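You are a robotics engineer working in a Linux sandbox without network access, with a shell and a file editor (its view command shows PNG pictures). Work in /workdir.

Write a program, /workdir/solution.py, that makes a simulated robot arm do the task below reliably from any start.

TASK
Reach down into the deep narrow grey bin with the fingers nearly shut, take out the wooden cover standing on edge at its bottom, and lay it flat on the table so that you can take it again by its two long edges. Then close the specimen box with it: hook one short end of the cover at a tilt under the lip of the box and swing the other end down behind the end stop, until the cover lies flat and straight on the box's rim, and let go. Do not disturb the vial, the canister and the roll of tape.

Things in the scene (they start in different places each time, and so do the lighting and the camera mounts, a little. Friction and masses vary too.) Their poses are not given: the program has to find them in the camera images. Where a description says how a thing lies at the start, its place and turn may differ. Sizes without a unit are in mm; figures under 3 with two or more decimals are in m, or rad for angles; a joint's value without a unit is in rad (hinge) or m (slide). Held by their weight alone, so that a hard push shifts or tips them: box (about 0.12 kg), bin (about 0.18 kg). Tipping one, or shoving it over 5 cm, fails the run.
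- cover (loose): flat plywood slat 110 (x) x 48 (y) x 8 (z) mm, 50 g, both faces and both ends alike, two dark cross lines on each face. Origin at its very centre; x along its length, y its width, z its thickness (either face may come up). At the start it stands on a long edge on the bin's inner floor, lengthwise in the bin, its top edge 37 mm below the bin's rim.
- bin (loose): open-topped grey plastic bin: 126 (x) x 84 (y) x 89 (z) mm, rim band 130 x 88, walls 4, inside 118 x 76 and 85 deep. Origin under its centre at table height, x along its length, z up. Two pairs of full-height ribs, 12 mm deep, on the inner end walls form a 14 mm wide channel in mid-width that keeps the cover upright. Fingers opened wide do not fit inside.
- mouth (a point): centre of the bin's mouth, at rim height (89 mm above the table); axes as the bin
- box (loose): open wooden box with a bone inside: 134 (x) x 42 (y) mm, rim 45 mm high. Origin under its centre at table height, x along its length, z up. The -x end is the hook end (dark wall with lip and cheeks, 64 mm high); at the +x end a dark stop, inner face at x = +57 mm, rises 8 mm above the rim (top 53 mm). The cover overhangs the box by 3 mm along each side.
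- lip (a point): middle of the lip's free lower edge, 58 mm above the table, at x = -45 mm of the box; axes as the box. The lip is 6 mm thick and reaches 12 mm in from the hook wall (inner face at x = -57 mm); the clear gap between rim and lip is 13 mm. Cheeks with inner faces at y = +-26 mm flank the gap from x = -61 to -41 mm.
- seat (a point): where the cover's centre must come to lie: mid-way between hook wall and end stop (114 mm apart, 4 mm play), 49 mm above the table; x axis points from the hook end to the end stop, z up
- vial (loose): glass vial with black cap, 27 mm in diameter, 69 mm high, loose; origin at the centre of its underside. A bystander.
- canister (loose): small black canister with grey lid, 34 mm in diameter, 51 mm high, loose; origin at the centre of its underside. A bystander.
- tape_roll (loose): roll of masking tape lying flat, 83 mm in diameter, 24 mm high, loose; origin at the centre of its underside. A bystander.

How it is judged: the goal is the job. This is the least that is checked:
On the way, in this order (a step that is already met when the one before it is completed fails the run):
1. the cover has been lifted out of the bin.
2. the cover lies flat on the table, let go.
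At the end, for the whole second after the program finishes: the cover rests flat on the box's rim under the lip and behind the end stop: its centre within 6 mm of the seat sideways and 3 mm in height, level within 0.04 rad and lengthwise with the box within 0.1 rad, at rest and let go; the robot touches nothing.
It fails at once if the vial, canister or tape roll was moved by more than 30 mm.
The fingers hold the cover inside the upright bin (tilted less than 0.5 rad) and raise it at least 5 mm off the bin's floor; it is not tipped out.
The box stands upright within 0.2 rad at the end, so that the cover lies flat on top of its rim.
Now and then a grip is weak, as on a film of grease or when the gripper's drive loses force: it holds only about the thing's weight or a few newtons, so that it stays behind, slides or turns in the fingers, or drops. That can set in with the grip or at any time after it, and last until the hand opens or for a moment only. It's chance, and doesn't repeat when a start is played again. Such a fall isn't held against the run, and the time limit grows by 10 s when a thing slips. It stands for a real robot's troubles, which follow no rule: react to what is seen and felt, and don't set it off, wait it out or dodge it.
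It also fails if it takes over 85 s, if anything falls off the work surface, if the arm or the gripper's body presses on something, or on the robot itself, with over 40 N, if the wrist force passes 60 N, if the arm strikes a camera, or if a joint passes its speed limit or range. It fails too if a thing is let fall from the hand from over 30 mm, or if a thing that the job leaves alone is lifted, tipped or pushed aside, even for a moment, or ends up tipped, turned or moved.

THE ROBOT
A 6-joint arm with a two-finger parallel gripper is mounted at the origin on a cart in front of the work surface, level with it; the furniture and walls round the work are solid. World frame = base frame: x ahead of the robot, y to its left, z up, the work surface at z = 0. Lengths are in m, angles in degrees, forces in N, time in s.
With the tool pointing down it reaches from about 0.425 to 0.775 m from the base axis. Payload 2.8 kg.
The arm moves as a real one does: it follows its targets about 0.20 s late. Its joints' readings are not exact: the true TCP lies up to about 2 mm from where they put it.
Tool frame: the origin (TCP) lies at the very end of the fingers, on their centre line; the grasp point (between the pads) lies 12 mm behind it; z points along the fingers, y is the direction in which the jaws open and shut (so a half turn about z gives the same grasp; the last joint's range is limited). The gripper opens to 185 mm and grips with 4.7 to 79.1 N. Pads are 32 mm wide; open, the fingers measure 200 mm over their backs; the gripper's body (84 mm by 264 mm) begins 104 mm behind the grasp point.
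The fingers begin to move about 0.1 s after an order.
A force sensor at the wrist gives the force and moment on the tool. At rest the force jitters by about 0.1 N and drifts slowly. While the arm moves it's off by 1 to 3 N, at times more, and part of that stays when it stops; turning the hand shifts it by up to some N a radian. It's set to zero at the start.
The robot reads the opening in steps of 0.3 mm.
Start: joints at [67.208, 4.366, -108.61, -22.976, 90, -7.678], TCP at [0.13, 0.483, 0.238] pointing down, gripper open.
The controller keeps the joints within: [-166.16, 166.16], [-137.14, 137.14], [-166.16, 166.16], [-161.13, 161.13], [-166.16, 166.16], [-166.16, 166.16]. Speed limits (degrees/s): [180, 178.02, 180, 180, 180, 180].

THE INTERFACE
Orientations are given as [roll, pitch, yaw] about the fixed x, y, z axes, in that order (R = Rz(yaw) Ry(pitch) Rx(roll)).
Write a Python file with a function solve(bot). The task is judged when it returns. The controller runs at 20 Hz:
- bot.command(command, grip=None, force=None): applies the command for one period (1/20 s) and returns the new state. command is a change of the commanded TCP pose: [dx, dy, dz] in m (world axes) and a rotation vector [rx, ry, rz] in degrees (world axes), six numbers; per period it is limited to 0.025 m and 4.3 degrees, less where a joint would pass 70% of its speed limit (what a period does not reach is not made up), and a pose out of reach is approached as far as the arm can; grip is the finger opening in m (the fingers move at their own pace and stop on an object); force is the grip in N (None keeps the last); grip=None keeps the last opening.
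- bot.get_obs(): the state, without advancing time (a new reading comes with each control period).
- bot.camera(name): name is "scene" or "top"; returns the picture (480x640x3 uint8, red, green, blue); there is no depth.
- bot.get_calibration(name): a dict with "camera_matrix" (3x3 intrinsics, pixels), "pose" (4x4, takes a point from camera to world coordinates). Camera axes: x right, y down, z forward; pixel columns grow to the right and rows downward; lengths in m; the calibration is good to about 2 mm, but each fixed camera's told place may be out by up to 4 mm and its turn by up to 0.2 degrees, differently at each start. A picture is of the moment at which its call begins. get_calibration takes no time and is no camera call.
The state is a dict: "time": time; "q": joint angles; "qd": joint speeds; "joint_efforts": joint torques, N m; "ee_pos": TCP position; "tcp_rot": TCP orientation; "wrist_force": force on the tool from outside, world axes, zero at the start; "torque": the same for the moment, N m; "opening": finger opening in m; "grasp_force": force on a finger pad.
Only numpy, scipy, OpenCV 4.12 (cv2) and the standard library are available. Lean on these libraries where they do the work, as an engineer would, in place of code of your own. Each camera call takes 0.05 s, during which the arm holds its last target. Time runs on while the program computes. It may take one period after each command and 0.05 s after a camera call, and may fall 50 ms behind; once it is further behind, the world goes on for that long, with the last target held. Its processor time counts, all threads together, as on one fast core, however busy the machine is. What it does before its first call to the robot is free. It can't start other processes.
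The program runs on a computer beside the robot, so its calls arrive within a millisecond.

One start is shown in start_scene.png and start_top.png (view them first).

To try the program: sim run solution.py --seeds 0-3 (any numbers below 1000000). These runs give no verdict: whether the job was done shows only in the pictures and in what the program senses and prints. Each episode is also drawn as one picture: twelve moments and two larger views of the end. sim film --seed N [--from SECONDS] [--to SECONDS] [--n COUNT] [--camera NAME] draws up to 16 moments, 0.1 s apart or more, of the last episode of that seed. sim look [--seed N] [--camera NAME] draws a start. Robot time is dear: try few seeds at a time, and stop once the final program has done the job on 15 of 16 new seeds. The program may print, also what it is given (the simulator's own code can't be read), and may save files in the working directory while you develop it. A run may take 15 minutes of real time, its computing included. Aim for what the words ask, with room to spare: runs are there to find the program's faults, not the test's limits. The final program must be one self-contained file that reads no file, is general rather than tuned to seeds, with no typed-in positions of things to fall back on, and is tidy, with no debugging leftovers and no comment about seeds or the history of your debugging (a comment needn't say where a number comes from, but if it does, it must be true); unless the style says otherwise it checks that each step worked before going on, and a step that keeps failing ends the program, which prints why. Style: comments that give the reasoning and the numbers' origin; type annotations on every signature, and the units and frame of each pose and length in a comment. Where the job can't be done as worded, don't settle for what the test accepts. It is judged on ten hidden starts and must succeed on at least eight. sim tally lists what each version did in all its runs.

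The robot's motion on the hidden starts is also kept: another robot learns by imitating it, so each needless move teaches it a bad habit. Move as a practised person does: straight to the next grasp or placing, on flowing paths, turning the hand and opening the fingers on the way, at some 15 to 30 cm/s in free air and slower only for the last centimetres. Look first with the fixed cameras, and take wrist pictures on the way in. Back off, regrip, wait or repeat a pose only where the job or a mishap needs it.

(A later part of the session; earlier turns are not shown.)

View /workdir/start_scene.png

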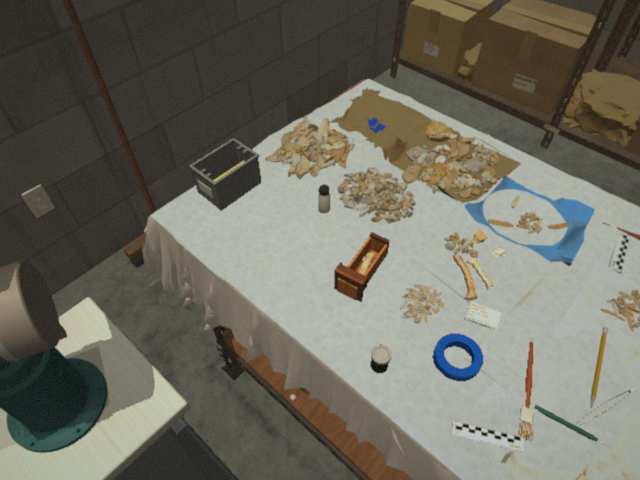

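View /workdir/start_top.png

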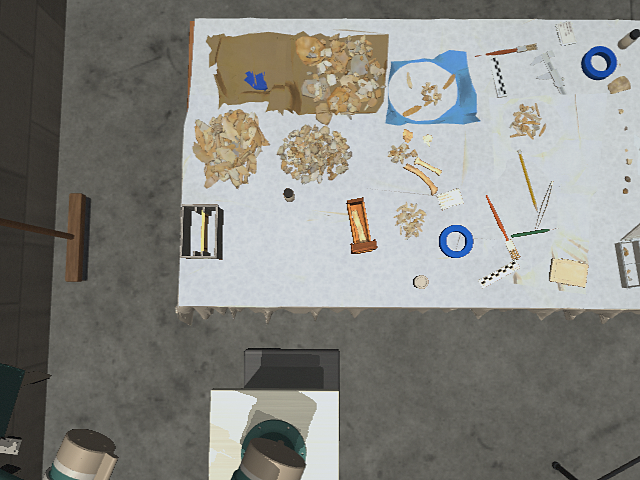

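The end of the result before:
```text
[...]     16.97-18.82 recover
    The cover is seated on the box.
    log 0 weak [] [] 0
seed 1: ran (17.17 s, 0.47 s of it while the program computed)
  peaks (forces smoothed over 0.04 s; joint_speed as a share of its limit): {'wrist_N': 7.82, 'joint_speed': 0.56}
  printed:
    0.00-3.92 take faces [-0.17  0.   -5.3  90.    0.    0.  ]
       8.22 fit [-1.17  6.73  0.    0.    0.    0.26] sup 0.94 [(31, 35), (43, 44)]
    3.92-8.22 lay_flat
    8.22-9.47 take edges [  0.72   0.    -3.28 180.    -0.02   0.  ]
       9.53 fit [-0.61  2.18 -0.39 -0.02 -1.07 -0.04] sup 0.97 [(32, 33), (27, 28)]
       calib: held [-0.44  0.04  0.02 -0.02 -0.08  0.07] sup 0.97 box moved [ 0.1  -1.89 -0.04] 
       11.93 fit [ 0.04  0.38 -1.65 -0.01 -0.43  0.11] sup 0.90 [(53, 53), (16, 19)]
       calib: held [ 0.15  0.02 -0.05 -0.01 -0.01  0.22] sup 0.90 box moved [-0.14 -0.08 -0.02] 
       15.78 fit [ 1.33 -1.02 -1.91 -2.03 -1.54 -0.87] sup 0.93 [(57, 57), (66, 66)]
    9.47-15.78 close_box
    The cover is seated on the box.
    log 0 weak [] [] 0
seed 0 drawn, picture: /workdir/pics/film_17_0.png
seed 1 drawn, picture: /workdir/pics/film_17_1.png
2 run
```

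```bash
cd /workdir; cat > show.py <<'E'
import sys,pickle,numpy as np,cv2
rows=[]
for k in sys.argv[1:]:
    L=pickle.load(open('logs/%03d.pkl'%int(k),'rb')); cols=[]
    for n,fit in L['fits'][:5]:
        ims=[]
        for j,(name,px,nr,m,c) in enumerate(fit):
            im=L['pics'][n-2+j][2]; r=36;z=5; u,v=np.round(c).astype(int)
            p=cv2.resize(cv2.getRectSubPix(im,(2*r+1,2*r+1),(float(u),float(v)))[...,::-1],None,fx=z,fy=z,interpolation=cv2.INTER_CUBIC)
            for q,nn,e in zip(px,nr,m):
                a=(q-[u-r,v-r]+.5)*z; cv2.circle(p,tuple((a-nn*e*z).astype(int).tolist()),1,(0,0,255),-1);cv2.circle(p,tuple(a.astype(int).tolist()),1,(255,0,0),-1)
            ims.append(p)
        cols.append(np.vstack(ims))
    cols+=[cols[0]*0]*(5-len(cols)); rows.append(np.hstack(cols))
cv2.imwrite('m.png',np.vstack(rows))
E
python3 show.py 0 1; ls logs
```

View /workdir/pics/film_17_0.png

```text
000.pkl
Traceback (most recent call last):
  File "/workdir/show.py", line 4, in <module>
    L=pickle.load(open('logs/%03d.pkl'%int(k),'rb')); cols=[]
                  ~~~~^^^^^^^^^^^^^^^^^^^^^^^^^^^^^
FileNotFoundError: [Errno 2] No such file or directory: 'logs/001.pkl'
```

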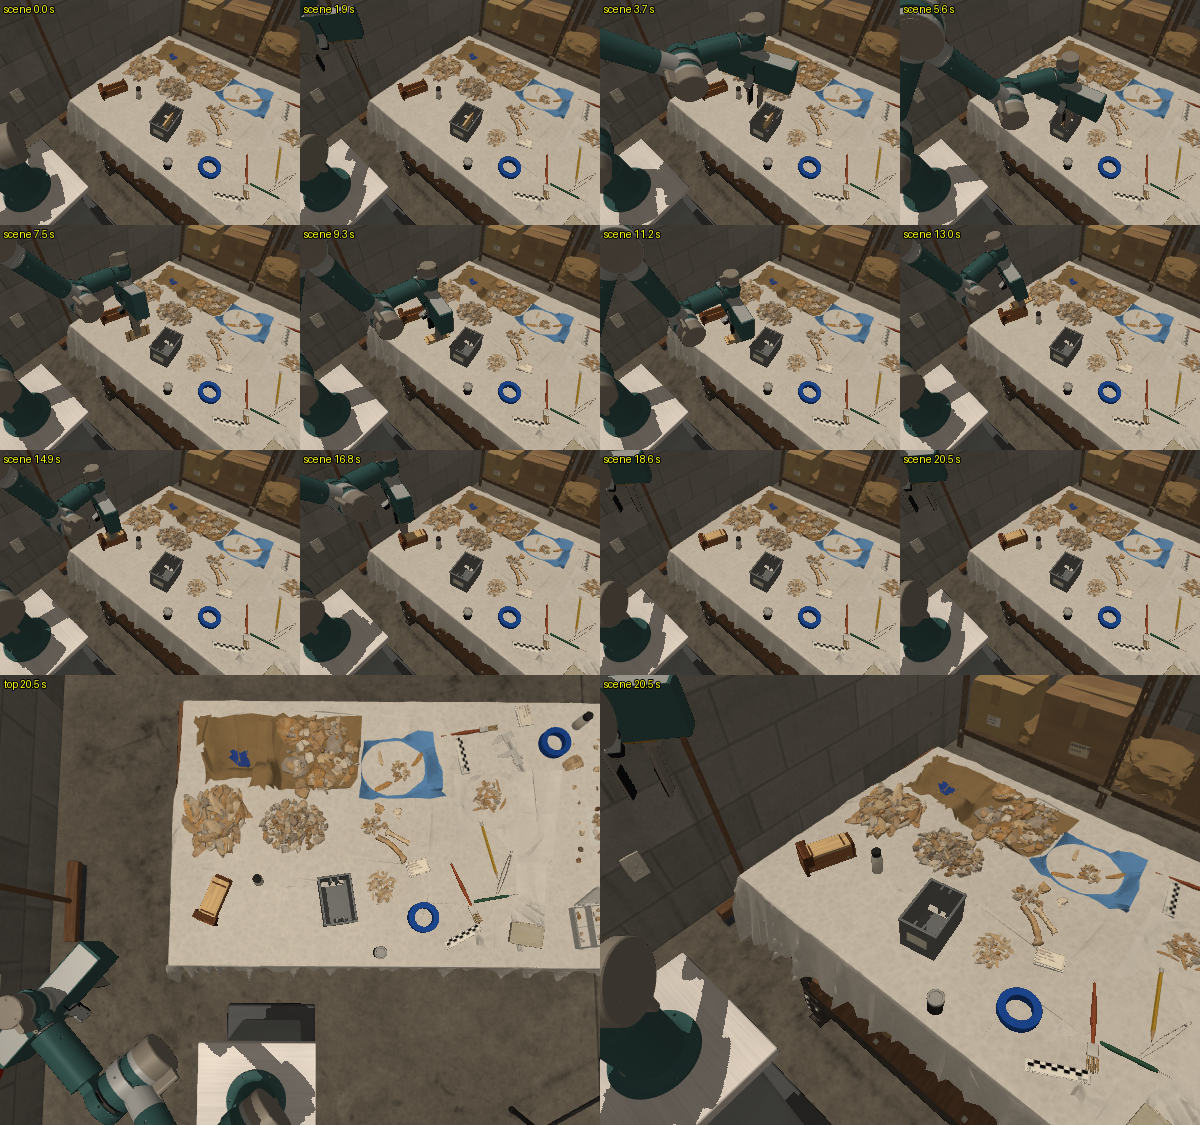

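```bash
cd /workdir; python3 show.py 0; cat > tr.py <<'E'
import sys,pickle,numpy as np
np.set_printoptions(suppress=True,linewidth=200,precision=1)
L=pickle.load(open('logs/%03d.pkl'%int(sys.argv[1]),'rb'))['log']; a,b=map(float,sys.argv[2:4])
for o,c,g,f,goal,trim in L:
    if a<=o['time']<=b: print('%.2f'%o['time'],o['ee_pos']*1e3,(o['ee_pos']-goal[:3,3])*1e3,trim*1e3,o['tcp_rot'],o['wrist_force'],'%.1f %.1f'%(o['opening']*1e3,o['grasp_force']))
E
python3 tr.py 0 5 15.2
```

View /workdir/m.png

```text
5.02 [ 531.2 -212.7   23.1] [0.1 0.1 1.1] [-0.6 -0.  -1.5] [179.9  -0.2   8.4] [ 4.2 -4.2 -0. ] 14.4 0.0
5.07 [ 531.2 -212.5   22.6] [0.1 0.2 0.6] [-0.6 -0.  -1.6] [179.9  -0.2   8.4] [ 4.3 -4.1  0. ] 7.8 20.0
5.12 [ 531.4 -212.7   22.7] [0.3 0.1 0.7] [-0.6 -0.1 -1.6] [179.9  -0.2   8.4] [ 1.6 -3.3  5.9] 7.8 20.0
5.17 [ 531.5 -212.7   22.6] [0.4 0.  0.6] [-0.6 -0.1 -1.7] [179.9  -0.2   8.4] [ 1.2 -3.5  7.2] 7.8 20.0
5.22 [ 531.6 -212.8   22.7] [ 0.4 -0.   0.4] [-0.7 -0.1 -1.7] [179.9  -0.2   8.4] [ 1.2 -3.3  7.7] 7.8 20.0
5.27 [ 531.5 -212.8   22.6] [ 0.4 -0.  -0.3] [-0.7 -0.1 -1.8] [179.9  -0.2   8.4] [ 1.7 -3.4  7.5] 7.8 20.0
5.32 [ 531.6 -212.8   22.7] [ 0.5 -0.  -1.9] [-0.8 -0.1 -1.8] [179.9  -0.2   8.4] [ 1.5 -3.4  7.5] 7.8 20.0
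5.37 [ 531.5 -212.7   22.6] [ 0.4  0.  -4.8] [-0.9 -0.1 -1.8] [179.9  -0.2   8.4] [ 2.2 -3.5  6.7] 7.8 20.0
5.42 [ 531.1 -212.5   22.8] [ 0.   0.2 -9. ] [-0.9 -0.1 -1.5] [179.9  -0.2   8.4] [ 4.7 -3.9 -1. ] 7.8 20.0
5.47 [ 529.8 -212.    23.5] [ -1.3   0.8 -13.9] [-0.9 -0.1 -1.3] [-179.9    0.     8.4] [ 4.1 -4.1 -1.6] 7.8 20.0
5.52 [ 528.6 -211.4   26.1] [ -2.5   1.3 -18.2] [-0.7 -0.1 -1.1] [-179.8    0.2    8.3] [ 3.9 -4.6 -1.1] 7.8 20.0
5.57 [ 527.4 -210.9   30.3] [ -3.7   1.9 -21.5] [-0.6 -0.1 -0.8] [-179.7    0.3    8.3] [ 3.6 -4.3 -1.2] 7.8 20.0
5.62 [ 526.9 -210.6   35.9] [ -4.3   2.2 -23.8] [-0.5 -0.1 -0.7] [-179.7    0.4    8.3] [ 3.6 -3.5 -1.2] 7.8 20.0
5.67 [ 527.1 -210.7   42.8] [ -4.1   2.1 -24.9] [-0.4 -0.  -0.5] [-179.7    0.3    8.3] [ 4.7 -3.8 -0.5] 7.8 20.0
5.72 [ 527.5 -210.9   50.4] [ -3.6   1.8 -25.3] [-0.3 -0.  -0.4] [-179.7    0.3    8.3] [ 4.5 -4.8 -0.3] 7.8 20.0
5.77 [ 527.9 -211.1   58.2] [ -3.3   1.6 -25.5] [-0.2 -0.  -0.3] [-179.8    0.2    8.3] [ 4.8 -4.5 -0.5] 7.8 20.0
5.82 [ 528.2 -211.3   66.2] [ -3.    1.5 -25.5] [-0.2 -0.  -0.3] [-179.8    0.2    8.3] [ 4.5 -4.5 -0.3] 7.8 20.0
5.87 [ 528.3 -211.4   74.1] [ -2.8   1.4 -25.6] [-0.2 -0.  -0.2] [-179.8    0.2    8.3] [ 4.5 -4.7 -0.5] 7.8 20.0
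5.92 [ 528.5 -211.5   82.1] [ -2.6   1.3 -25.6] [-0.1 -0.  -0.2] [-179.8    0.2    8.3] [ 4.7 -4.4 -0.1] 7.8 20.0
5.97 [ 528.6 -211.5   90.1] [ -2.5   1.2 -25.6] [-0.1 -0.  -0.1] [-179.8    0.2    8.3] [ 5.  -4.1  0.3] 7.8 20.0
6.02 [ 528.7 -211.6   98.1] [ -2.4   1.2 -25.6] [-0.1 -0.  -0.1] [-179.8    0.2    8.3] [ 4.2 -3.8 -0.2] 7.8 20.0
6.07 [ 528.8 -211.6  106.1] [ -2.4   1.1 -25.6] [-0.1 -0.  -0.1] [-179.8    0.2    8.3] [ 4.2 -3.5 -0.2] 7.8 20.0
6.12 [ 528.8 -211.7  114.1] [ -2.3   1.1 -25.6] [-0.1 -0.  -0.1] [-179.8    0.2    8.3] [ 4.1 -3.8 -0.5] 7.8 20.0
6.17 [ 528.9 -211.7  122.1] [ -2.1   0.3 -25. ] [-0.  -0.  -0.1] [-179.8    0.2    8.3] [ 3.8 -4.4 -0.1] 7.8 20.0
6.22 [ 529.  -211.7  130. ] [ -1.5  -2.1 -23. ] [-0. -0. -0.] [-179.9    0.1    8.1] [ 4.2 -5.2  0. ] 7.8 20.0
6.27 [ 529.1 -211.4  137.5] [ -0.5  -6.7 -19.4] [-0. -0. -0.] [-180.     0.     7.7] [ 3.7 -5.4  0. ] 7.8 20.0
6.32 [ 528.8 -210.1  144.2] [  0.7 -13.  -14.3] [-0. -0. -0.] [179.6   0.1   7.1] [ 3.7 -6.5  0.9] 7.8 20.0
6.37 [ 529.  -207.3  150. ] [  2.9 -20.5  -7.7] [-0. -0. -0.] [178.9   0.1   6. ] [ 3.6 -6.5  0.2] 7.8 20.0
6.42 [ 528.9 -202.2  154.4] [  5.2 -27.5  -1. ] [-0. -0. -0.] [178.    0.2   4.6] [ 4.1 -6.5  1.4] 7.8 20.0
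6.47 [ 527.1 -194.   155.5] [  6.  -32.5   3.3] [-0. -0. -0.] [176.9   0.6   2.8] [ 3.8 -6.9  0.8] 7.8 20.0
6.52 [ 524.9 -183.8  154.7] [  6.4 -35.6   5.8] [-0. -0. -0.] [175.6   0.9   0.6] [ 3.2 -7.  -0.2] 7.8 20.0
6.57 [ 522.4 -172.   152.5] [  6.4 -37.2   6.9] [-0. -0. -0.] [174.1   1.3  -1.8] [ 3.3 -6.9 -0.4] 7.8 20.0
6.62 [ 519.6 -159.4  149.5] [  6.3 -37.9   7.3] [-0. -0. -0.] [172.4   1.6  -4.4] [ 4.1 -5.5 -0.4] 7.8 20.0
6.67 [ 516.9 -146.4  146.3] [  6.2 -38.    7.5] [-0. -0. -0.] [170.7   1.9  -7.1] [ 5.5 -6.1 -0.7] 7.8 20.0
6.72 [ 514.6 -133.4  143.3] [  6.1 -36.8   8.3] [-0. -0. -0.] [168.9   1.9  -9.8] [ 4.9 -6.3 -0.9] 7.8 20.0
6.77 [ 513.4 -120.9  141.5] [  6.9 -34.2  11.1] [-0. -0. -0.] [167.1   1.5 -12.4] [ 4.4 -5.9 -0.7] 7.8 20.0
6.82 [ 512.2 -109.3  139.6] [  7.1 -29.7  14.6] [-0. -0. -0.] [165.5   1.  -14.8] [ 4.5 -5.6 -0.1] 7.8 20.0
6.87 [511.1 -99.  136.5] [  6.8 -23.9  18. ] [-0. -0. -0.] [164.1   0.6 -16.9] [ 4.4 -5.   1.3] 7.8 20.0
6.92 [510.  -90.6 132.1] [  6.2 -17.6  20.9] [-0. -0. -0.] [163.    0.3 -18.5] [ 3.8 -4.9  1.3] 7.8 20.0
6.97 [508.  -84.1 125.9] [  4.3 -11.7  22.4] [-0. -0. -0.] [162.1   0.2 -19.8] [ 3.8 -5.2 -0.5] 7.8 20.0
7.02 [506.7 -79.7 119. ] [ 3.  -7.3 23.6] [-0. -0. -0.] [161.5   0.2 -20.6] [ 3.8 -5.6 -0.2] 7.8 20.0
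7.07 [506.  -77.1 111.9] [ 2.3 -4.7 24.5] [-0. -0. -0.] [161.    0.  -21.3] [ 3.8 -6.2  0. ] 7.8 20.0
7.12 [505.6 -75.5 104.4] [ 1.9 -3.2 25. ] [-0. -0. -0.] [160.8  -0.1 -21.7] [ 3.8 -6.   0.1] 7.8 20.0
7.17 [505.3 -74.7  96.6] [ 1.6 -2.3 25.2] [-0. -0. -0.] [160.6  -0.1 -21.9] [ 4.2 -5.9  0.6] 7.8 20.0
7.22 [505.  -74.3  88.8] [ 1.3 -1.9 25.2] [-0. -0. -0.] [160.5  -0.1 -22.1] [ 3.8 -6.4 -0.6] 7.8 20.0
7.27 [504.8 -74.   80.8] [ 1.1 -1.6 24.6] [-0. -0. -0.] [160.4  -0.1 -22.3] [ 3.6 -6.5 -0.7] 7.8 20.0
7.32 [504.6 -73.9  73. ] [ 0.9 -1.5 23.4] [-0. -0. -0.] [160.3  -0.1 -22.3] [ 4.4 -6.7 -0.6] 7.8 20.0
7.37 [504.4 -73.8  65.5] [ 0.7 -1.4 21.6] [-0. -0. -0.] [160.3  -0.1 -22.4] [ 4.4 -6.9 -0.7] 7.8 20.0
7.42 [504.2 -73.8  58.6] [ 0.5 -1.4 19.4] [-0. -0. -0.] [160.3  -0.1 -22.4] [ 3.5 -6.9 -0.7] 7.8 20.0
7.47 [504.  -73.8  52.3] [ 0.3 -1.4 17.2] [-0. -0. -0.] [160.2  -0.1 -22.4] [ 3.8 -6.7 -1. ] 7.8 20.0
7.52 [503.9 -73.8  46.8] [ 0.2 -1.4 15.3] [-0. -0. -0.] [160.2  -0.  -22.5] [ 4.1 -7.1 -1. ] 7.8 20.0
7.57 [503.8 -73.8  42. ] [ 0.1 -1.4 13.9] [-0. -0. -0.] [160.2  -0.  -22.5] [ 4.2 -6.9 -1.2] 7.8 20.0
7.62 [503.9 -73.8  37.8] [ 0.2 -1.4 12.8] [-0. -0. -0.] [160.2  -0.1 -22.5] [ 4.  -7.1 -1.1] 7.8 20.0
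7.67 [504.  -73.8  34. ] [ 0.3 -1.5 11.6] [-0. -0. -0.] [160.2  -0.1 -22.4] [ 3.8 -7.1 -1.1] 7.8 20.0
7.72 [504.1 -73.7  30.6] [ 0.4 -1.3  9.9] [-0.   0.2 -0.2] [160.2  -0.1 -22.4] [ 4.1 -6.9 -0.8] 7.8 20.0
7.77 [504.  -73.4  27.4] [ 0.3 -1.   7.9] [-0.1  0.4 -0.5] [160.1  -0.1 -22.4] [ 3.9 -6.9 -0.7] 7.8 20.0
7.82 [503.8 -73.   24.8] [ 0.1 -0.6  5.8] [-0.1  0.5 -0.7] [160.1  -0.1 -22.3] [ 4.2 -6.8 -1. ] 7.8 20.0
7.87 [503.7 -72.6  22.8] [ 0.  -0.2  3.9] [-0.2  0.6 -0.9] [160.1  -0.1 -22.3] [ 4.2 -7.  -0.7] 7.8 20.0
7.92 [503.7 -72.2  21.4] [0.  0.2 2.5] [-0.2  0.7 -1. ] [160.   -0.1 -22.2] [ 4.  -6.4 -0.6] 7.8 20.0
7.97 [503.8 -71.8  20.5] [0.  0.6 1.6] [-0.2  0.6 -1. ] [160.   -0.1 -22.2] [ 3.9 -7.1 -0.7] 7.8 20.0
8.02 [503.8 -71.6  20. ] [0.1 0.8 1.1] [-0.2  0.5 -1. ] [160.   -0.1 -22.2] [ 4.  -7.2 -0.6] 7.8 20.0
8.07 [503.9 -71.4  19.6] [0.2 0.9 0.7] [-0.2  0.4 -1. ] [160.   -0.1 -22.2] [ 4.  -6.9 -0.5] 7.8 20.0
8.12 [504.  -71.4  19.4] [0.2 1.  0.5] [-0.2  0.3 -1. ] [160.   -0.1 -22.1] [ 4.1 -6.9 -0.5] 7.8 20.0
8.17 [503.9 -71.4  19.3] [0.2 1.  0.2] [-0.3  0.1 -1. ] [160.   -0.1 -22.1] [ 4.  -7.  -0.5] 7.8 20.0
8.22 [503.9 -71.4  19.2] [0.2 0.9 0. ] [-0.3 -0.  -1. ] [160.   -0.1 -22.1] [ 4.  -7.1 -0.4] 7.8 20.0
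8.27 [503.9 -71.4  19.2] [ 0.1  0.7 -0.2] [-0.3 -0.2 -1. ] [160.   -0.1 -22.1] [ 4.1 -6.9 -0.4] 7.8 20.0
8.32 [503.9 -71.4  19.2] [-0.   0.4 -0.5] [-0.4 -0.3 -1. ] [160.   -0.2 -22.1] [ 4.1 -6.9 -0. ] 10.0 0.0
8.37 [503.9 -71.4  19.2] [-0.2 -0.1 -0.9] [-0.4 -0.4 -0.9] [160.   -0.2 -22.1] [ 4.1 -7.3 -0.1] 13.4 0.0
8.42 [503.9 -70.5  19. ] [-0.6 -0.  -1.7] [-0.4 -0.5 -0.9] [160.2  -0.1 -22.1] [ 4.1 -6.8  0.2] 17.8 0.0
8.47 [503.7 -69.3  18.3] [-1.2  0.1 -2.9] [-0.3 -0.6 -0.7] [160.7   0.  -22. ] [ 4.  -6.7 -0.6] 22.2 0.0
8.52 [503.5 -68.4  18. ] [-1.9 -0.2 -3.8] [-0.2 -0.8 -0.5] [161.4   0.1 -21.9] [ 3.9 -6.4 -0.8] 26.2 0.0
8.57 [503.8 -67.7  18.5] [-2.1 -0.8 -3.9] [-0.1 -1.1 -0.3] [162.2   0.1 -21.9] [ 4.3 -6.8 -0.9] 30.0 0.1
8.62 [504.3 -67.1  19.4] [-2.2 -1.5 -3.7] [ 0.1 -1.3 -0.1] [163.2   0.1 -22. ] [ 4.1 -7.5 -0.5] 33.7 0.1
8.67 [504.9 -66.5  20.5] [-2.  -2.2 -3.3] [ 0.3 -1.4  0.2] [164.3   0.1 -22. ] [ 4.1 -7.4 -0.6] 37.1 0.1
8.72 [505.5 -65.7  21.4] [-2.  -2.7 -3. ] [ 0.4 -1.5  0.4] [165.4   0.1 -22. ] [ 4.2 -7.2  0.3] 40.6 0.1
8.77 [506.1 -64.8  22.3] [-1.9 -3.  -2.8] [ 0.6 -1.5  0.6] [166.6   0.1 -22. ] [ 4.7 -7.  -0.4] 44.0 0.1
8.82 [506.8 -63.8  23.1] [-1.8 -3.3 -2.6] [ 0.7 -1.5  0.8] [167.9   0.1 -22. ] [ 4.  -6.7 -0.7] 47.7 0.1
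8.87 [507.4 -62.7  23.9] [-1.7 -3.5 -2.4] [ 0.8 -1.4  1. ] [169.1   0.1 -22. ] [ 3.8 -6.9 -0.7] 51.2 0.1
8.92 [508.  -61.5  24.8] [-1.6 -3.6 -2.2] [ 0.8 -1.3  1.1] [170.4   0.1 -22. ] [ 3.9 -7.   0.1] 54.6 0.1
8.97 [508.7 -60.3  25.6] [-1.4 -3.6 -2. ] [ 0.9 -1.2  1.2] [171.7   0.1 -22.1] [ 3.8 -7.6  0.5] 58.0 0.0
9.02 [509.3 -59.   26.5] [-1.3 -3.6 -1.8] [ 0.9 -1.1  1.3] [172.9   0.1 -22.1] [ 4.  -7.1  0.2] 61.5 0.0
9.07 [509.9 -57.7  27.3] [-1.2 -3.5 -1.6] [ 0.9 -1.   1.4] [174.2   0.1 -22.1] [ 3.8 -7.4  0.1] 64.9 0.0
9.12 [510.4 -56.5  28. ] [-1.  -3.2 -1.3] [ 0.9 -0.9  1.4] [175.4   0.1 -22.1] [ 3.8 -7.4  0.3] 68.0 0.0
9.17 [510.9 -55.4  28.7] [-0.8 -2.8 -0.9] [ 0.9 -0.8  1.4] [176.5   0.1 -22.1] [ 4.2 -7.2 -0. ] 70.8 0.0
9.22 [511.3 -54.5  29.3] [-0.6 -2.3 -0.6] [ 0.9 -0.8  1.4] [177.4   0.1 -22.1] [ 3.8 -7.6 -0.2] 73.0 0.0
9.27 [511.6 -53.7  29.8] [-0.4 -1.7 -0.2] [ 0.9 -0.7  1.3] [178.2   0.1 -22.1] [ 4.3 -7.1  0.1] 74.6 0.0
9.32 [511.9 -53.1  30.3] [-0.1 -1.1  0.3] [ 0.9 -0.7  1.2] [178.8   0.  -22.1] [ 4.1 -7.1 -0.1] 75.5 0.0
9.37 [512.2 -52.8  30.7] [ 0.2 -0.8  0.7] [ 0.8 -0.7  1.1] [179.2   0.  -22.1] [ 4.2 -7.1 -0.1] 75.8 0.0
9.42 [512.5 -52.5  31.1] [ 0.5 -0.5  1.1] [ 0.7 -0.7  0.9] [179.5  -0.  -22.1] [ 4.1 -7.1  0.1] 75.8 0.0
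9.47 [512.7 -52.3  31.3] [ 0.7 -0.3  1.3] [ 0.6 -0.7  0.7] [179.7  -0.1 -22.2] [ 4.1 -7.2  0.1] 76.1 0.0
9.52 [512.8 -52.2  31.4] [ 0.8 -0.2  1.4] [ 0.5 -0.7  0.5] [179.8  -0.1 -22.1] [ 4.1 -7.1 -0.1] 76.1 0.0
9.67 [512.9 -52.1  31.5] [ 0.9 -0.1  1.5] [ 0.4 -0.7  0.3] [179.9  -0.1 -22.1] [ 3.9 -7.1 -0. ] 76.1 0.0
9.72 [512.8 -52.1  31.5] [0.8 0.  1.7] [ 0.2 -0.7  0. ] [180.   -0.1 -22.2] [ 4.  -7.1 -0.1] 76.1 0.0
9.77 [513.  -52.2  31.7] [0.9 0.2 2.5] [ 0.1 -0.7 -0.2] [180.   -0.2 -22.2] [ 3.9 -6.9 -0. ] 76.1 0.0
9.82 [513.2 -52.4  31.9] [1.1 0.6 4. ] [-0.  -0.7 -0.4] [180.   -0.3 -22.2] [ 4.2 -6.9 -0.3] 76.1 0.0
9.87 [513.7 -52.8  32.1] [1.4 0.9 6.4] [-0.2 -0.7 -0.6] [-180.    -0.4  -22.2] [ 4.  -6.9  0.5] 76.1 0.0
9.92 [514.1 -53.4  31.3] [1.6 1.3 8.7] [-0.4 -0.7 -0.9] [-180.    -0.5  -22.3] [ 4.1 -6.7  0.8] 76.1 0.0
9.97 [514.1 -54.   29.3] [ 1.5  1.5 10.4] [-0.7 -0.7 -1.1] [-180.    -0.5  -22.3] [ 3.5 -6.7  0.3] 76.1 0.0
10.02 [513.8 -54.7  26.2] [ 1.1  1.4 11.3] [-0.9 -0.7 -1.3] [-180.    -0.4  -22.4] [ 3.8 -6.4  0.1] 76.1 0.0
10.07 [513.4 -55.3  22.3] [ 0.7  1.1 11.4] [-1.1 -0.7 -1.5] [-180.    -0.3  -22.5] [ 4.3 -6.6  0. ] 76.1 0.0
10.12 [512.9 -55.8  18. ] [ 0.1  0.7 10.5] [-1.2 -0.6 -1.8] [-180.    -0.2  -22.6] [ 4.7 -7.1 -0.4] 76.1 0.0
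10.17 [512.3 -56.2  13.8] [-0.5  0.4  8.8] [-1.3 -0.6 -2. ] [180.   -0.1 -22.7] [ 3.8 -6.4 -0.3] 76.1 0.0
10.22 [511.8 -56.4   9.8] [-1.   0.2  6.4] [-1.2 -0.6 -2.2] [180.   -0.1 -22.7] [ 3.6 -6.8 -0.3] 76.1 0.0
10.27 [511.4 -56.4   6.6] [-1.4  0.1  4.1] [-1.1 -0.5 -2.3] [180.    0.  -22.8] [ 3.6 -7.1 -0.6] 76.1 0.0
10.32 [511.2 -56.5   4.1] [-1.6  0.1  2. ] [-0.9 -0.5 -2.1] [180.    0.  -22.8] [ 4.  -7.3 -0.4] 76.1 0.0
10.37 [511.2 -56.5   2.5] [-1.6  0.   0.5] [-0.7 -0.5 -1.9] [180.    0.  -22.8] [ 4.  -7.2 -0.5] 76.1 0.0
10.42 [511.4 -56.5   1.6] [-1.4  0.  -0.4] [-0.4 -0.4 -1.7] [180.    0.  -22.9] [ 4.1 -6.8  0. ] 76.1 0.0
10.47 [511.5 -56.6   1.1] [-1.3 -0.  -0.9] [-0.2 -0.4 -1.5] [180.   -0.  -22.9] [ 4.3 -6.7 -0. ] 76.1 0.0
10.52 [511.5 -56.6   1. ] [-1.3 -0.  -1. ] [-0.  -0.4 -1.2] [180.   -0.  -22.9] [ 4.1 -6.8 -0. ] 76.1 0.0
10.57 [511.5 -56.6   1. ] [-1.3 -0.1 -1. ] [ 0.2 -0.4 -1. ] [180.   -0.  -22.9] [ 4.  -7.   0.1] 72.1 0.0
10.62 [511.5 -56.6   1. ] [-1.3 -0.  -1. ] [ 0.4 -0.4 -0.8] [180.   -0.  -22.9] [ 4.1 -6.9  0.2] 64.3 0.0
10.67 [511.5 -56.6   1. ] [-1.3 -0.  -1. ] [ 0.5 -0.4 -0.6] [180.   -0.  -22.9] [ 4.2 -6.9  0.1] 55.5 0.0
10.72 [511.5 -56.5   1. ] [-1.3  0.  -1. ] [ 0.7 -0.4 -0.4] [180.   -0.  -22.9] [ 4.1 -7.1  0.2] 47.7 35.2
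10.77 [511.6 -56.5   1. ] [-1.2  0.  -1. ] [ 0.9 -0.4 -0.2] [180.   -0.  -22.9] [ 3.7 -6.8 -0.5] 47.7 35.0
10.82 [512.  -56.6   1.2] [-0.8 -0.  -0.8] [ 1.1 -0.4 -0. ] [180.   -0.1 -22.9] [ 4.1 -7.1 -0. ] 47.7 35.0
10.97 [512.9 -56.8   1.3] [ 0.1 -0.3 -0.7] [ 1.2 -0.4  0.1] [180.  -0. -23.] [ 4.2 -6.8 -0.4] 47.7 35.0
11.02 [513.  -56.9   1.3] [ 0.2 -0.4 -0.9] [ 1.2 -0.3  0.2] [180.   0. -23.] [ 4.2 -7.  -0.5] 47.7 35.0
11.07 [513.  -56.9   1.3] [ 0.2 -0.3 -1.7] [ 1.2 -0.3  0.4] [180.   0. -23.] [ 4.2 -6.9 -0.8] 47.7 35.0
11.12 [513.  -56.9   1.6] [ 0.2 -0.3 -3. ] [ 1.1 -0.2  0.5] [180.    0.1 -23. ] [ 3.9 -7.2 -1. ] 47.7 35.0
11.17 [512.9 -56.8   2.5] [ 0.2 -0.3 -4.9] [ 1.1 -0.2  0.7] [180.    0.1 -23. ] [ 3.7 -6.8 -1.1] 47.7 35.0
11.22 [512.9 -56.8   4.2] [ 0.2 -0.3 -7.5] [ 1.1 -0.1  0.9] [180.    0.1 -23. ] [ 3.7 -6.7 -1.8] 47.7 35.0
11.27 [512.9 -56.8   6.8] [  0.1  -0.3 -10.6] [ 1.1 -0.1  1.2] [180.    0.1 -23. ] [ 3.8 -7.  -1.1] 47.7 35.0
11.32 [512.9 -56.9  10.7] [  0.1  -0.3 -13.6] [ 0.9 -0.1  0.9] [180.    0.1 -23. ] [ 3.7 -7.4 -1.4] 47.7 35.0
11.37 [513.1 -56.9  15.8] [  0.3  -0.4 -16. ] [ 0.7 -0.   0.8] [180.    0.1 -23. ] [ 3.9 -7.3 -1.1] 47.7 35.0
11.42 [513.3 -56.9  21.8] [  0.5  -0.4 -17.9] [ 0.5 -0.   0.6] [180.   0. -23.] [ 4.1 -7.8 -1.8] 47.7 35.0
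11.47 [513.4 -57.   28.4] [  0.6  -0.5 -19.3] [ 0.4 -0.   0.5] [180.   0. -23.] [ 4.  -7.2 -1.7] 47.7 35.0
11.52 [513.4 -57.   35.6] [  0.7  -0.5 -20.2] [ 0.3 -0.   0.4] [180.  -0. -23.] [ 4.  -7.2 -1.3] 47.7 35.0
11.57 [513.5 -57.   43. ] [  0.7  -0.4 -20.7] [ 0.3 -0.   0.3] [180.  -0. -23.] [ 3.8 -6.8 -0.7] 47.7 35.0
11.62 [513.5 -57.   50.7] [  0.7  -0.5 -21. ] [ 0.2 -0.   0.2] [180.   -0.1 -23. ] [ 3.7 -7.4 -0.5] 47.7 35.0
11.67 [513.5 -57.   58.5] [  0.8  -0.5 -21.2] [ 0.2 -0.   0.2] [180.   -0.1 -23. ] [ 4.  -7.5 -0.2] 47.7 35.0
11.72 [513.5 -57.   66.3] [  0.5  -1.2 -21. ] [ 0.1 -0.   0.2] [180.   -0.1 -23. ] [ 3.9 -7.6 -0.2] 47.7 35.0
11.77 [513.8 -56.8  74.2] [ -0.2  -3.3 -19.7] [ 0.1 -0.   0.1] [-180.    -0.2  -23. ] [ 3.8 -8.  -0.3] 47.7 35.0
11.82 [514.4 -55.8  81.8] [ -1.4  -7.2 -17.1] [ 0.1 -0.   0.1] [-180.    -0.3  -23. ] [ 3.4 -8.3  0.1] 47.7 35.0
11.87 [515.7 -53.6  88.8] [ -3.1 -12.3 -13.5] [ 0.1 -0.   0.1] [-179.9   -0.5  -23.1] [ 3.  -8.5  0.2] 47.7 35.0
11.92 [517.6 -49.6  94.8] [ -5.  -18.3  -9.4] [ 0.1 -0.   0.1] [-179.9   -0.9  -23.1] [ 4.5 -8.8  1. ] 47.7 35.0
11.97 [520.3 -43.3  99.4] [ -7.  -24.   -5.5] [ 0.  -0.   0.1] [-179.8   -1.3  -23.1] [ 4.  -8.7  0.3] 47.7 35.0
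12.02 [522.6 -35.1 101.8] [ -9.7 -28.6  -3.2] [ 0. -0.  0.] [-179.9   -1.6  -23. ] [ 4.  -8.8  0.1] 47.7 35.0
12.07 [525.4 -25.2 103.5] [-12.1 -31.7  -1.5] [ 0. -0.  0.] [-179.9   -2.   -23. ] [ 4.  -7.9 -0.4] 47.7 35.0
12.12 [529.7 -14.3 105.6] [-12.8 -33.9   0.6] [ 0. -0.  0.] [-179.9   -2.8  -22.9] [ 4.2 -8.   0.6] 47.7 35.0
12.17 [534.5  -2.5 106.9] [-13.1 -35.2   1.9] [ 0. -0.  0.] [-179.9   -3.6  -22.8] [ 4.1 -7.6 -0.4] 47.7 35.0
12.22 [539.2   9.8 107.4] [-13.5 -35.9   2.4] [ 0. -0.  0.] [-179.9   -4.3  -22.7] [ 4.2 -7.8  0.8] 47.7 35.0
12.27 [544.   22.3 107.5] [-13.8 -36.4   2.5] [ 0. -0.  0.] [-179.9   -5.   -22.6] [ 3.9 -6.6 -0.1] 47.7 35.0
12.32 [548.8  35.1 107.4] [-13.9 -36.1   2.7] [ 0. -0.  0.] [-179.9   -5.8  -22.5] [ 4.4 -6.7 -0.2] 47.7 35.0
12.37 [553.7  47.8 107.3] [-13.4 -34.6   3.8] [ 0. -0.  0.] [-180.    -6.6  -22.5] [ 4.3 -6.2 -0.6] 47.7 35.0
12.42 [558.4  60.  106.9] [-12.1 -31.2   6. ] [ 0. -0.  0.] [-179.9   -7.3  -22.4] [ 3.3 -5.2  0.7] 47.7 35.0
12.47 [562.9  71.2 105.9] [-10.1 -26.2   9.1] [ 0. -0.  0.] [-179.9   -8.   -22.3] [ 3.8 -4.8  1.2] 47.7 35.0
12.52 [566.6  81.  104. ] [ -7.8 -20.1  12.3] [ 0. -0.  0.] [-179.9   -8.6  -22.2] [ 4.2 -4.7  0.8] 47.7 35.0
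12.57 [569.5  88.8 101.1] [ -5.5 -13.8  14.5] [ 0. -0.  0.] [-179.8   -9.1  -22.1] [ 4.4 -4.3  1. ] 47.7 35.0
12.62 [571.4  94.6  97.1] [-3.7 -8.3 14.9] [ 0. -0.  0.] [-179.8   -9.4  -22.1] [ 4.2 -5.3  1.3] 47.7 35.0
12.67 [572.5  98.5  92.7] [-2.6 -4.5 13.4] [ 0. -0.  0.] [-179.9   -9.6  -22.1] [ 3.6 -6.2  0.1] 47.7 35.0
12.72 [573.3 100.8  88.7] [-1.8 -2.1 10.8] [ 0. -0.  0.] [-179.9   -9.7  -22.1] [ 3.8 -6.4 -0.4] 47.7 35.0
12.77 [574.3 102.   85.6] [-0.8 -0.9  8.2] [-0.  -0.2 -0.2] [-179.9   -9.9  -22.1] [ 4.  -6.5  0.1] 47.7 35.0
12.82 [575.1 102.6  83.4] [-0.1 -0.4  6. ] [-0.1 -0.5 -0.4] [-179.9  -10.   -22.1] [ 4.  -6.8 -0.1] 47.7 35.0
12.87 [575.7 102.8  82. ] [ 0.6 -0.1  4.6] [-0.2 -0.7 -0.7] [-179.9  -10.1  -22.2] [ 4.  -6.9  0.2] 47.7 35.0
12.92 [576.3 102.8  81.2] [ 1.2 -0.1  3.8] [-0.4 -0.9 -0.9] [-179.9  -10.2  -22.2] [ 4.1 -7.   0.2] 47.7 35.0
12.97 [576.8 102.8  80.8] [ 1.6 -0.2  3.4] [-0.6 -1.1 -1.1] [-179.9  -10.2  -22.2] [ 4.3 -7.1  0.7] 47.7 35.0
13.02 [577.2 102.7  80.6] [ 2.1 -0.2  3.2] [-0.9 -1.1 -1.3] [-179.8  -10.3  -22.2] [ 4.7 -7.1  0.8] 47.7 35.0
13.07 [577.1 102.7  80.2] [ 2.  -0.3  2.8] [-1.1 -1.2 -1.6] [-179.8  -10.3  -22.2] [ 4.6 -6.7  0.8] 47.7 35.0
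13.22 [575.3 102.4  78.1] [ 0.2 -0.5  0.7] [-1.3 -1.2 -1.8] [-179.9  -10.2  -22.2] [ 4.  -7.   0.6] 47.7 35.0
13.27 [575.  102.4  77.6] [ 0.  -0.6  0.4] [-1.4 -1.2 -1.9] [-179.9  -10.2  -22.2] [ 4.  -6.8  0.4] 47.7 35.0
13.32 [574.7 102.3  77.3] [ 0.2 -0.9  0.5] [-1.4 -1.1 -1.9] [-180.   -10.2  -22.2] [ 4.2 -7.2  0.6] 47.7 35.0
13.37 [574.3 102.3  76.8] [ 0.8 -1.3  1. ] [-1.3 -1.  -1.9] [-180.   -10.1  -22.2] [ 4.2 -6.8  0.6] 47.7 35.0
13.42 [573.8 102.2  76.2] [ 1.7 -1.9  1.8] [-1.3 -0.9 -1.9] [-180.   -10.1  -22.2] [ 4.3 -6.7  0.8] 47.7 35.0
13.47 [572.9 102.4  75.3] [ 2.8 -2.5  2.9] [-1.3 -0.7 -1.9] [180.  -10.  -22.2] [ 4.1 -6.8  0.9] 47.7 35.0
13.52 [571.7 102.7  74.1] [ 3.8 -3.   3.8] [-1.4 -0.5 -1.9] [179.9  -9.9 -22.2] [ 4.1 -6.5  0.9] 47.7 35.0
13.57 [570.1 103.1  72.5] [ 4.6 -3.5  4.6] [-1.4 -0.2 -2. ] [179.9  -9.8 -22.2] [ 4.2 -7.1  0.6] 47.7 35.0
13.62 [568.1 104.1  70.4] [ 5.  -3.4  5. ] [-1.5 -0.  -2.1] [179.9  -9.6 -22.2] [ 4.1 -6.7  0.1] 47.7 35.0
13.67 [565.9 105.3  68.2] [ 5.2 -3.1  5.1] [-1.6  0.2 -2.2] [179.9  -9.3 -22.2] [ 4.4 -6.8  0.6] 47.7 35.0
13.72 [563.6 106.4  65.9] [ 5.2 -2.8  4.9] [-1.7  0.4 -2.2] [179.9  -9.1 -22.2] [ 4.  -6.5  0.3] 47.7 35.0
13.77 [561.2 107.6  63.5] [ 5.  -2.4  4.4] [-1.7  0.6 -2.2] [179.9  -8.9 -22.1] [ 4.  -7.   0.9] 47.7 35.0
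13.82 [558.8 108.8  61.3] [ 4.6 -2.1  3.5] [-1.7  0.6 -2.2] [179.9  -8.6 -22.1] [ 3.9 -7.3  0.1] 47.7 35.0
13.87 [556.5 109.8  59.4] [ 4.2 -1.8  2.4] [-1.6  0.7 -2.1] [179.9  -8.4 -22.1] [ 3.8 -6.9  0.3] 47.7 35.0
13.92 [554.3 110.8  57.8] [ 3.9 -1.5  1.3] [-1.5  0.7 -1.9] [180.   -8.3 -22.1] [ 3.8 -7.3 -0. ] 47.7 35.0
13.97 [552.3 111.7  56.7] [ 3.5 -1.2  0.4] [-1.4  0.6 -1.7] [180.   -8.2 -22.1] [ 3.7 -6.9  0.8] 47.7 35.0
14.02 [550.5 112.6  55.8] [ 3.3 -1.1 -0.5] [-1.3  0.5 -1.5] [180.   -8.1 -22.1] [ 4.  -6.9  0.6] 47.7 35.0
14.07 [548.5 113.3  54.8] [ 3.  -1.  -1.5] [-1.2  0.5 -1.2] [179.9  -8.  -22.1] [ 4.3 -6.5  0.7] 47.7 35.0
14.12 [546.6 114.   53.7] [ 2.6 -1.  -2.5] [-1.   0.4 -1. ] [179.9  -7.8 -22.1] [ 4.4 -6.9  0.3] 47.7 35.0
14.17 [544.7 114.6  53.1] [ 2.4 -1.  -3.1] [-0.8  0.3 -0.8] [179.9  -7.8 -22.1] [ 4.2 -6.7  0.6] 47.7 35.0
14.22 [543.3 115.2  53.3] [ 2.6 -1.1 -2.9] [-0.6  0.2 -0.6] [179.9  -7.8 -22.1] [ 4.3 -7.   0. ] 47.7 35.0
14.27 [541.9 115.9  53.8] [ 2.9 -1.1 -2.3] [-0.4  0.1 -0.3] [179.9  -7.8 -22.1] [ 4.  -7.3  0.1] 47.7 35.0
14.32 [540.7 116.5  54.5] [ 3.2 -1.1 -1.6] [-0.2  0.  -0.1] [179.9  -7.8 -22.1] [ 4.  -6.8  0.5] 47.7 35.0
14.37 [539.5 117.1  55.1] [ 3.4 -1.1 -0.9] [-0.1 -0.   0.1] [180.   -7.9 -22.1] [ 4.1 -6.8  0.4] 47.7 35.0
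14.42 [538.2 117.6  55.5] [ 3.3 -1.  -0.2] [-0.1 -0.1  0.3] [180.   -7.8 -22.1] [ 4.2 -6.8  0.3] 47.7 35.0
14.47 [537.2 118.2  56.1] [ 3.1 -0.8  0.7] [-0.1 -0.2  0.4] [-180.    -7.8  -22.1] [ 4.  -6.9  0.2] 47.7 35.0
14.52 [536.9 118.8  57. ] [ 3.4 -0.4  2.1] [-0.1 -0.2  0.3] [-179.9   -7.8  -22.1] [ 4.3 -6.5  1.4] 47.7 35.0
14.57 [535.7 119.3  56.8] [ 2.4 -0.   2.4] [-0.2 -0.3  0.1] [-179.9   -7.6  -22.1] [ 4.6 -7.1  1.2] 47.7 35.0
14.62 [533.1 119.8  55.3] [-0.1  0.5  1.5] [-0.3 -0.4 -0.1] [-180.    -7.   -22.1] [ 3.6 -7.2  0.2] 47.7 35.0
14.67 [531.  120.7  53.8] [-2.2  1.3  0.7] [-0.1 -0.6 -0.2] [179.9  -6.4 -22.1] [ 3.5 -6.6 -0.2] 47.7 35.0
14.72 [530.4 121.2  53. ] [-2.8  1.9  0.6] [ 0.1 -0.8 -0.1] [179.9  -5.8 -22.1] [ 4.  -7.1  0. ] 47.7 35.0
14.77 [530.5 121.5  52.6] [-2.7  2.1  0.8] [ 0.4 -1.  -0. ] [179.9  -5.3 -22. ] [ 4.3 -6.6  0.5] 47.7 35.0
14.82 [530.6 121.5  52.1] [-2.5  2.2  0.9] [ 0.6 -1.2  0.1] [179.9  -4.7 -22. ] [ 4.  -6.7  0.3] 47.7 35.0
14.87 [530.7 121.5  51.4] [-2.4  2.1  1. ] [ 0.8 -1.5  0.1] [179.9  -4.1 -22. ] [ 3.9 -7.  -0.3] 47.7 35.0
14.92 [530.9 121.3  50.9] [-2.2  1.9  1.1] [ 1.  -1.7  0.2] [179.9  -3.5 -22. ] [ 4.1 -7.2 -0.3] 47.7 35.0
14.97 [531.1 121.1  50.3] [-2.   1.8  1.1] [ 1.3 -1.9  0.3] [179.9  -2.9 -22. ] [ 3.9 -6.8  0.1] 47.7 35.0
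15.02 [531.3 120.9  49.7] [-1.8  1.5  1.2] [ 1.5 -2.1  0.3] [179.9  -2.2 -22. ] [ 3.8 -7.2 -0.5] 47.7 35.0
15.07 [531.5 120.7  49.1] [-1.6  1.3  1.2] [ 1.7 -2.4  0.4] [179.9  -1.6 -22. ] [ 4.  -6.7  0. ] 47.7 35.0
15.12 [531.7 120.5  48.5] [-1.4  1.1  1.3] [ 1.9 -2.6  0.4] [179.9  -1.  -22. ] [ 4.1 -6.8 -0.2] 47.7 35.0
15.17 [531.9 120.3  48. ] [-1.1  0.9  1.3] [ 2.2 -2.8  0.4] [179.9  -0.3 -22. ] [ 3.8 -6.6 -0.3] 47.7 35.0
```

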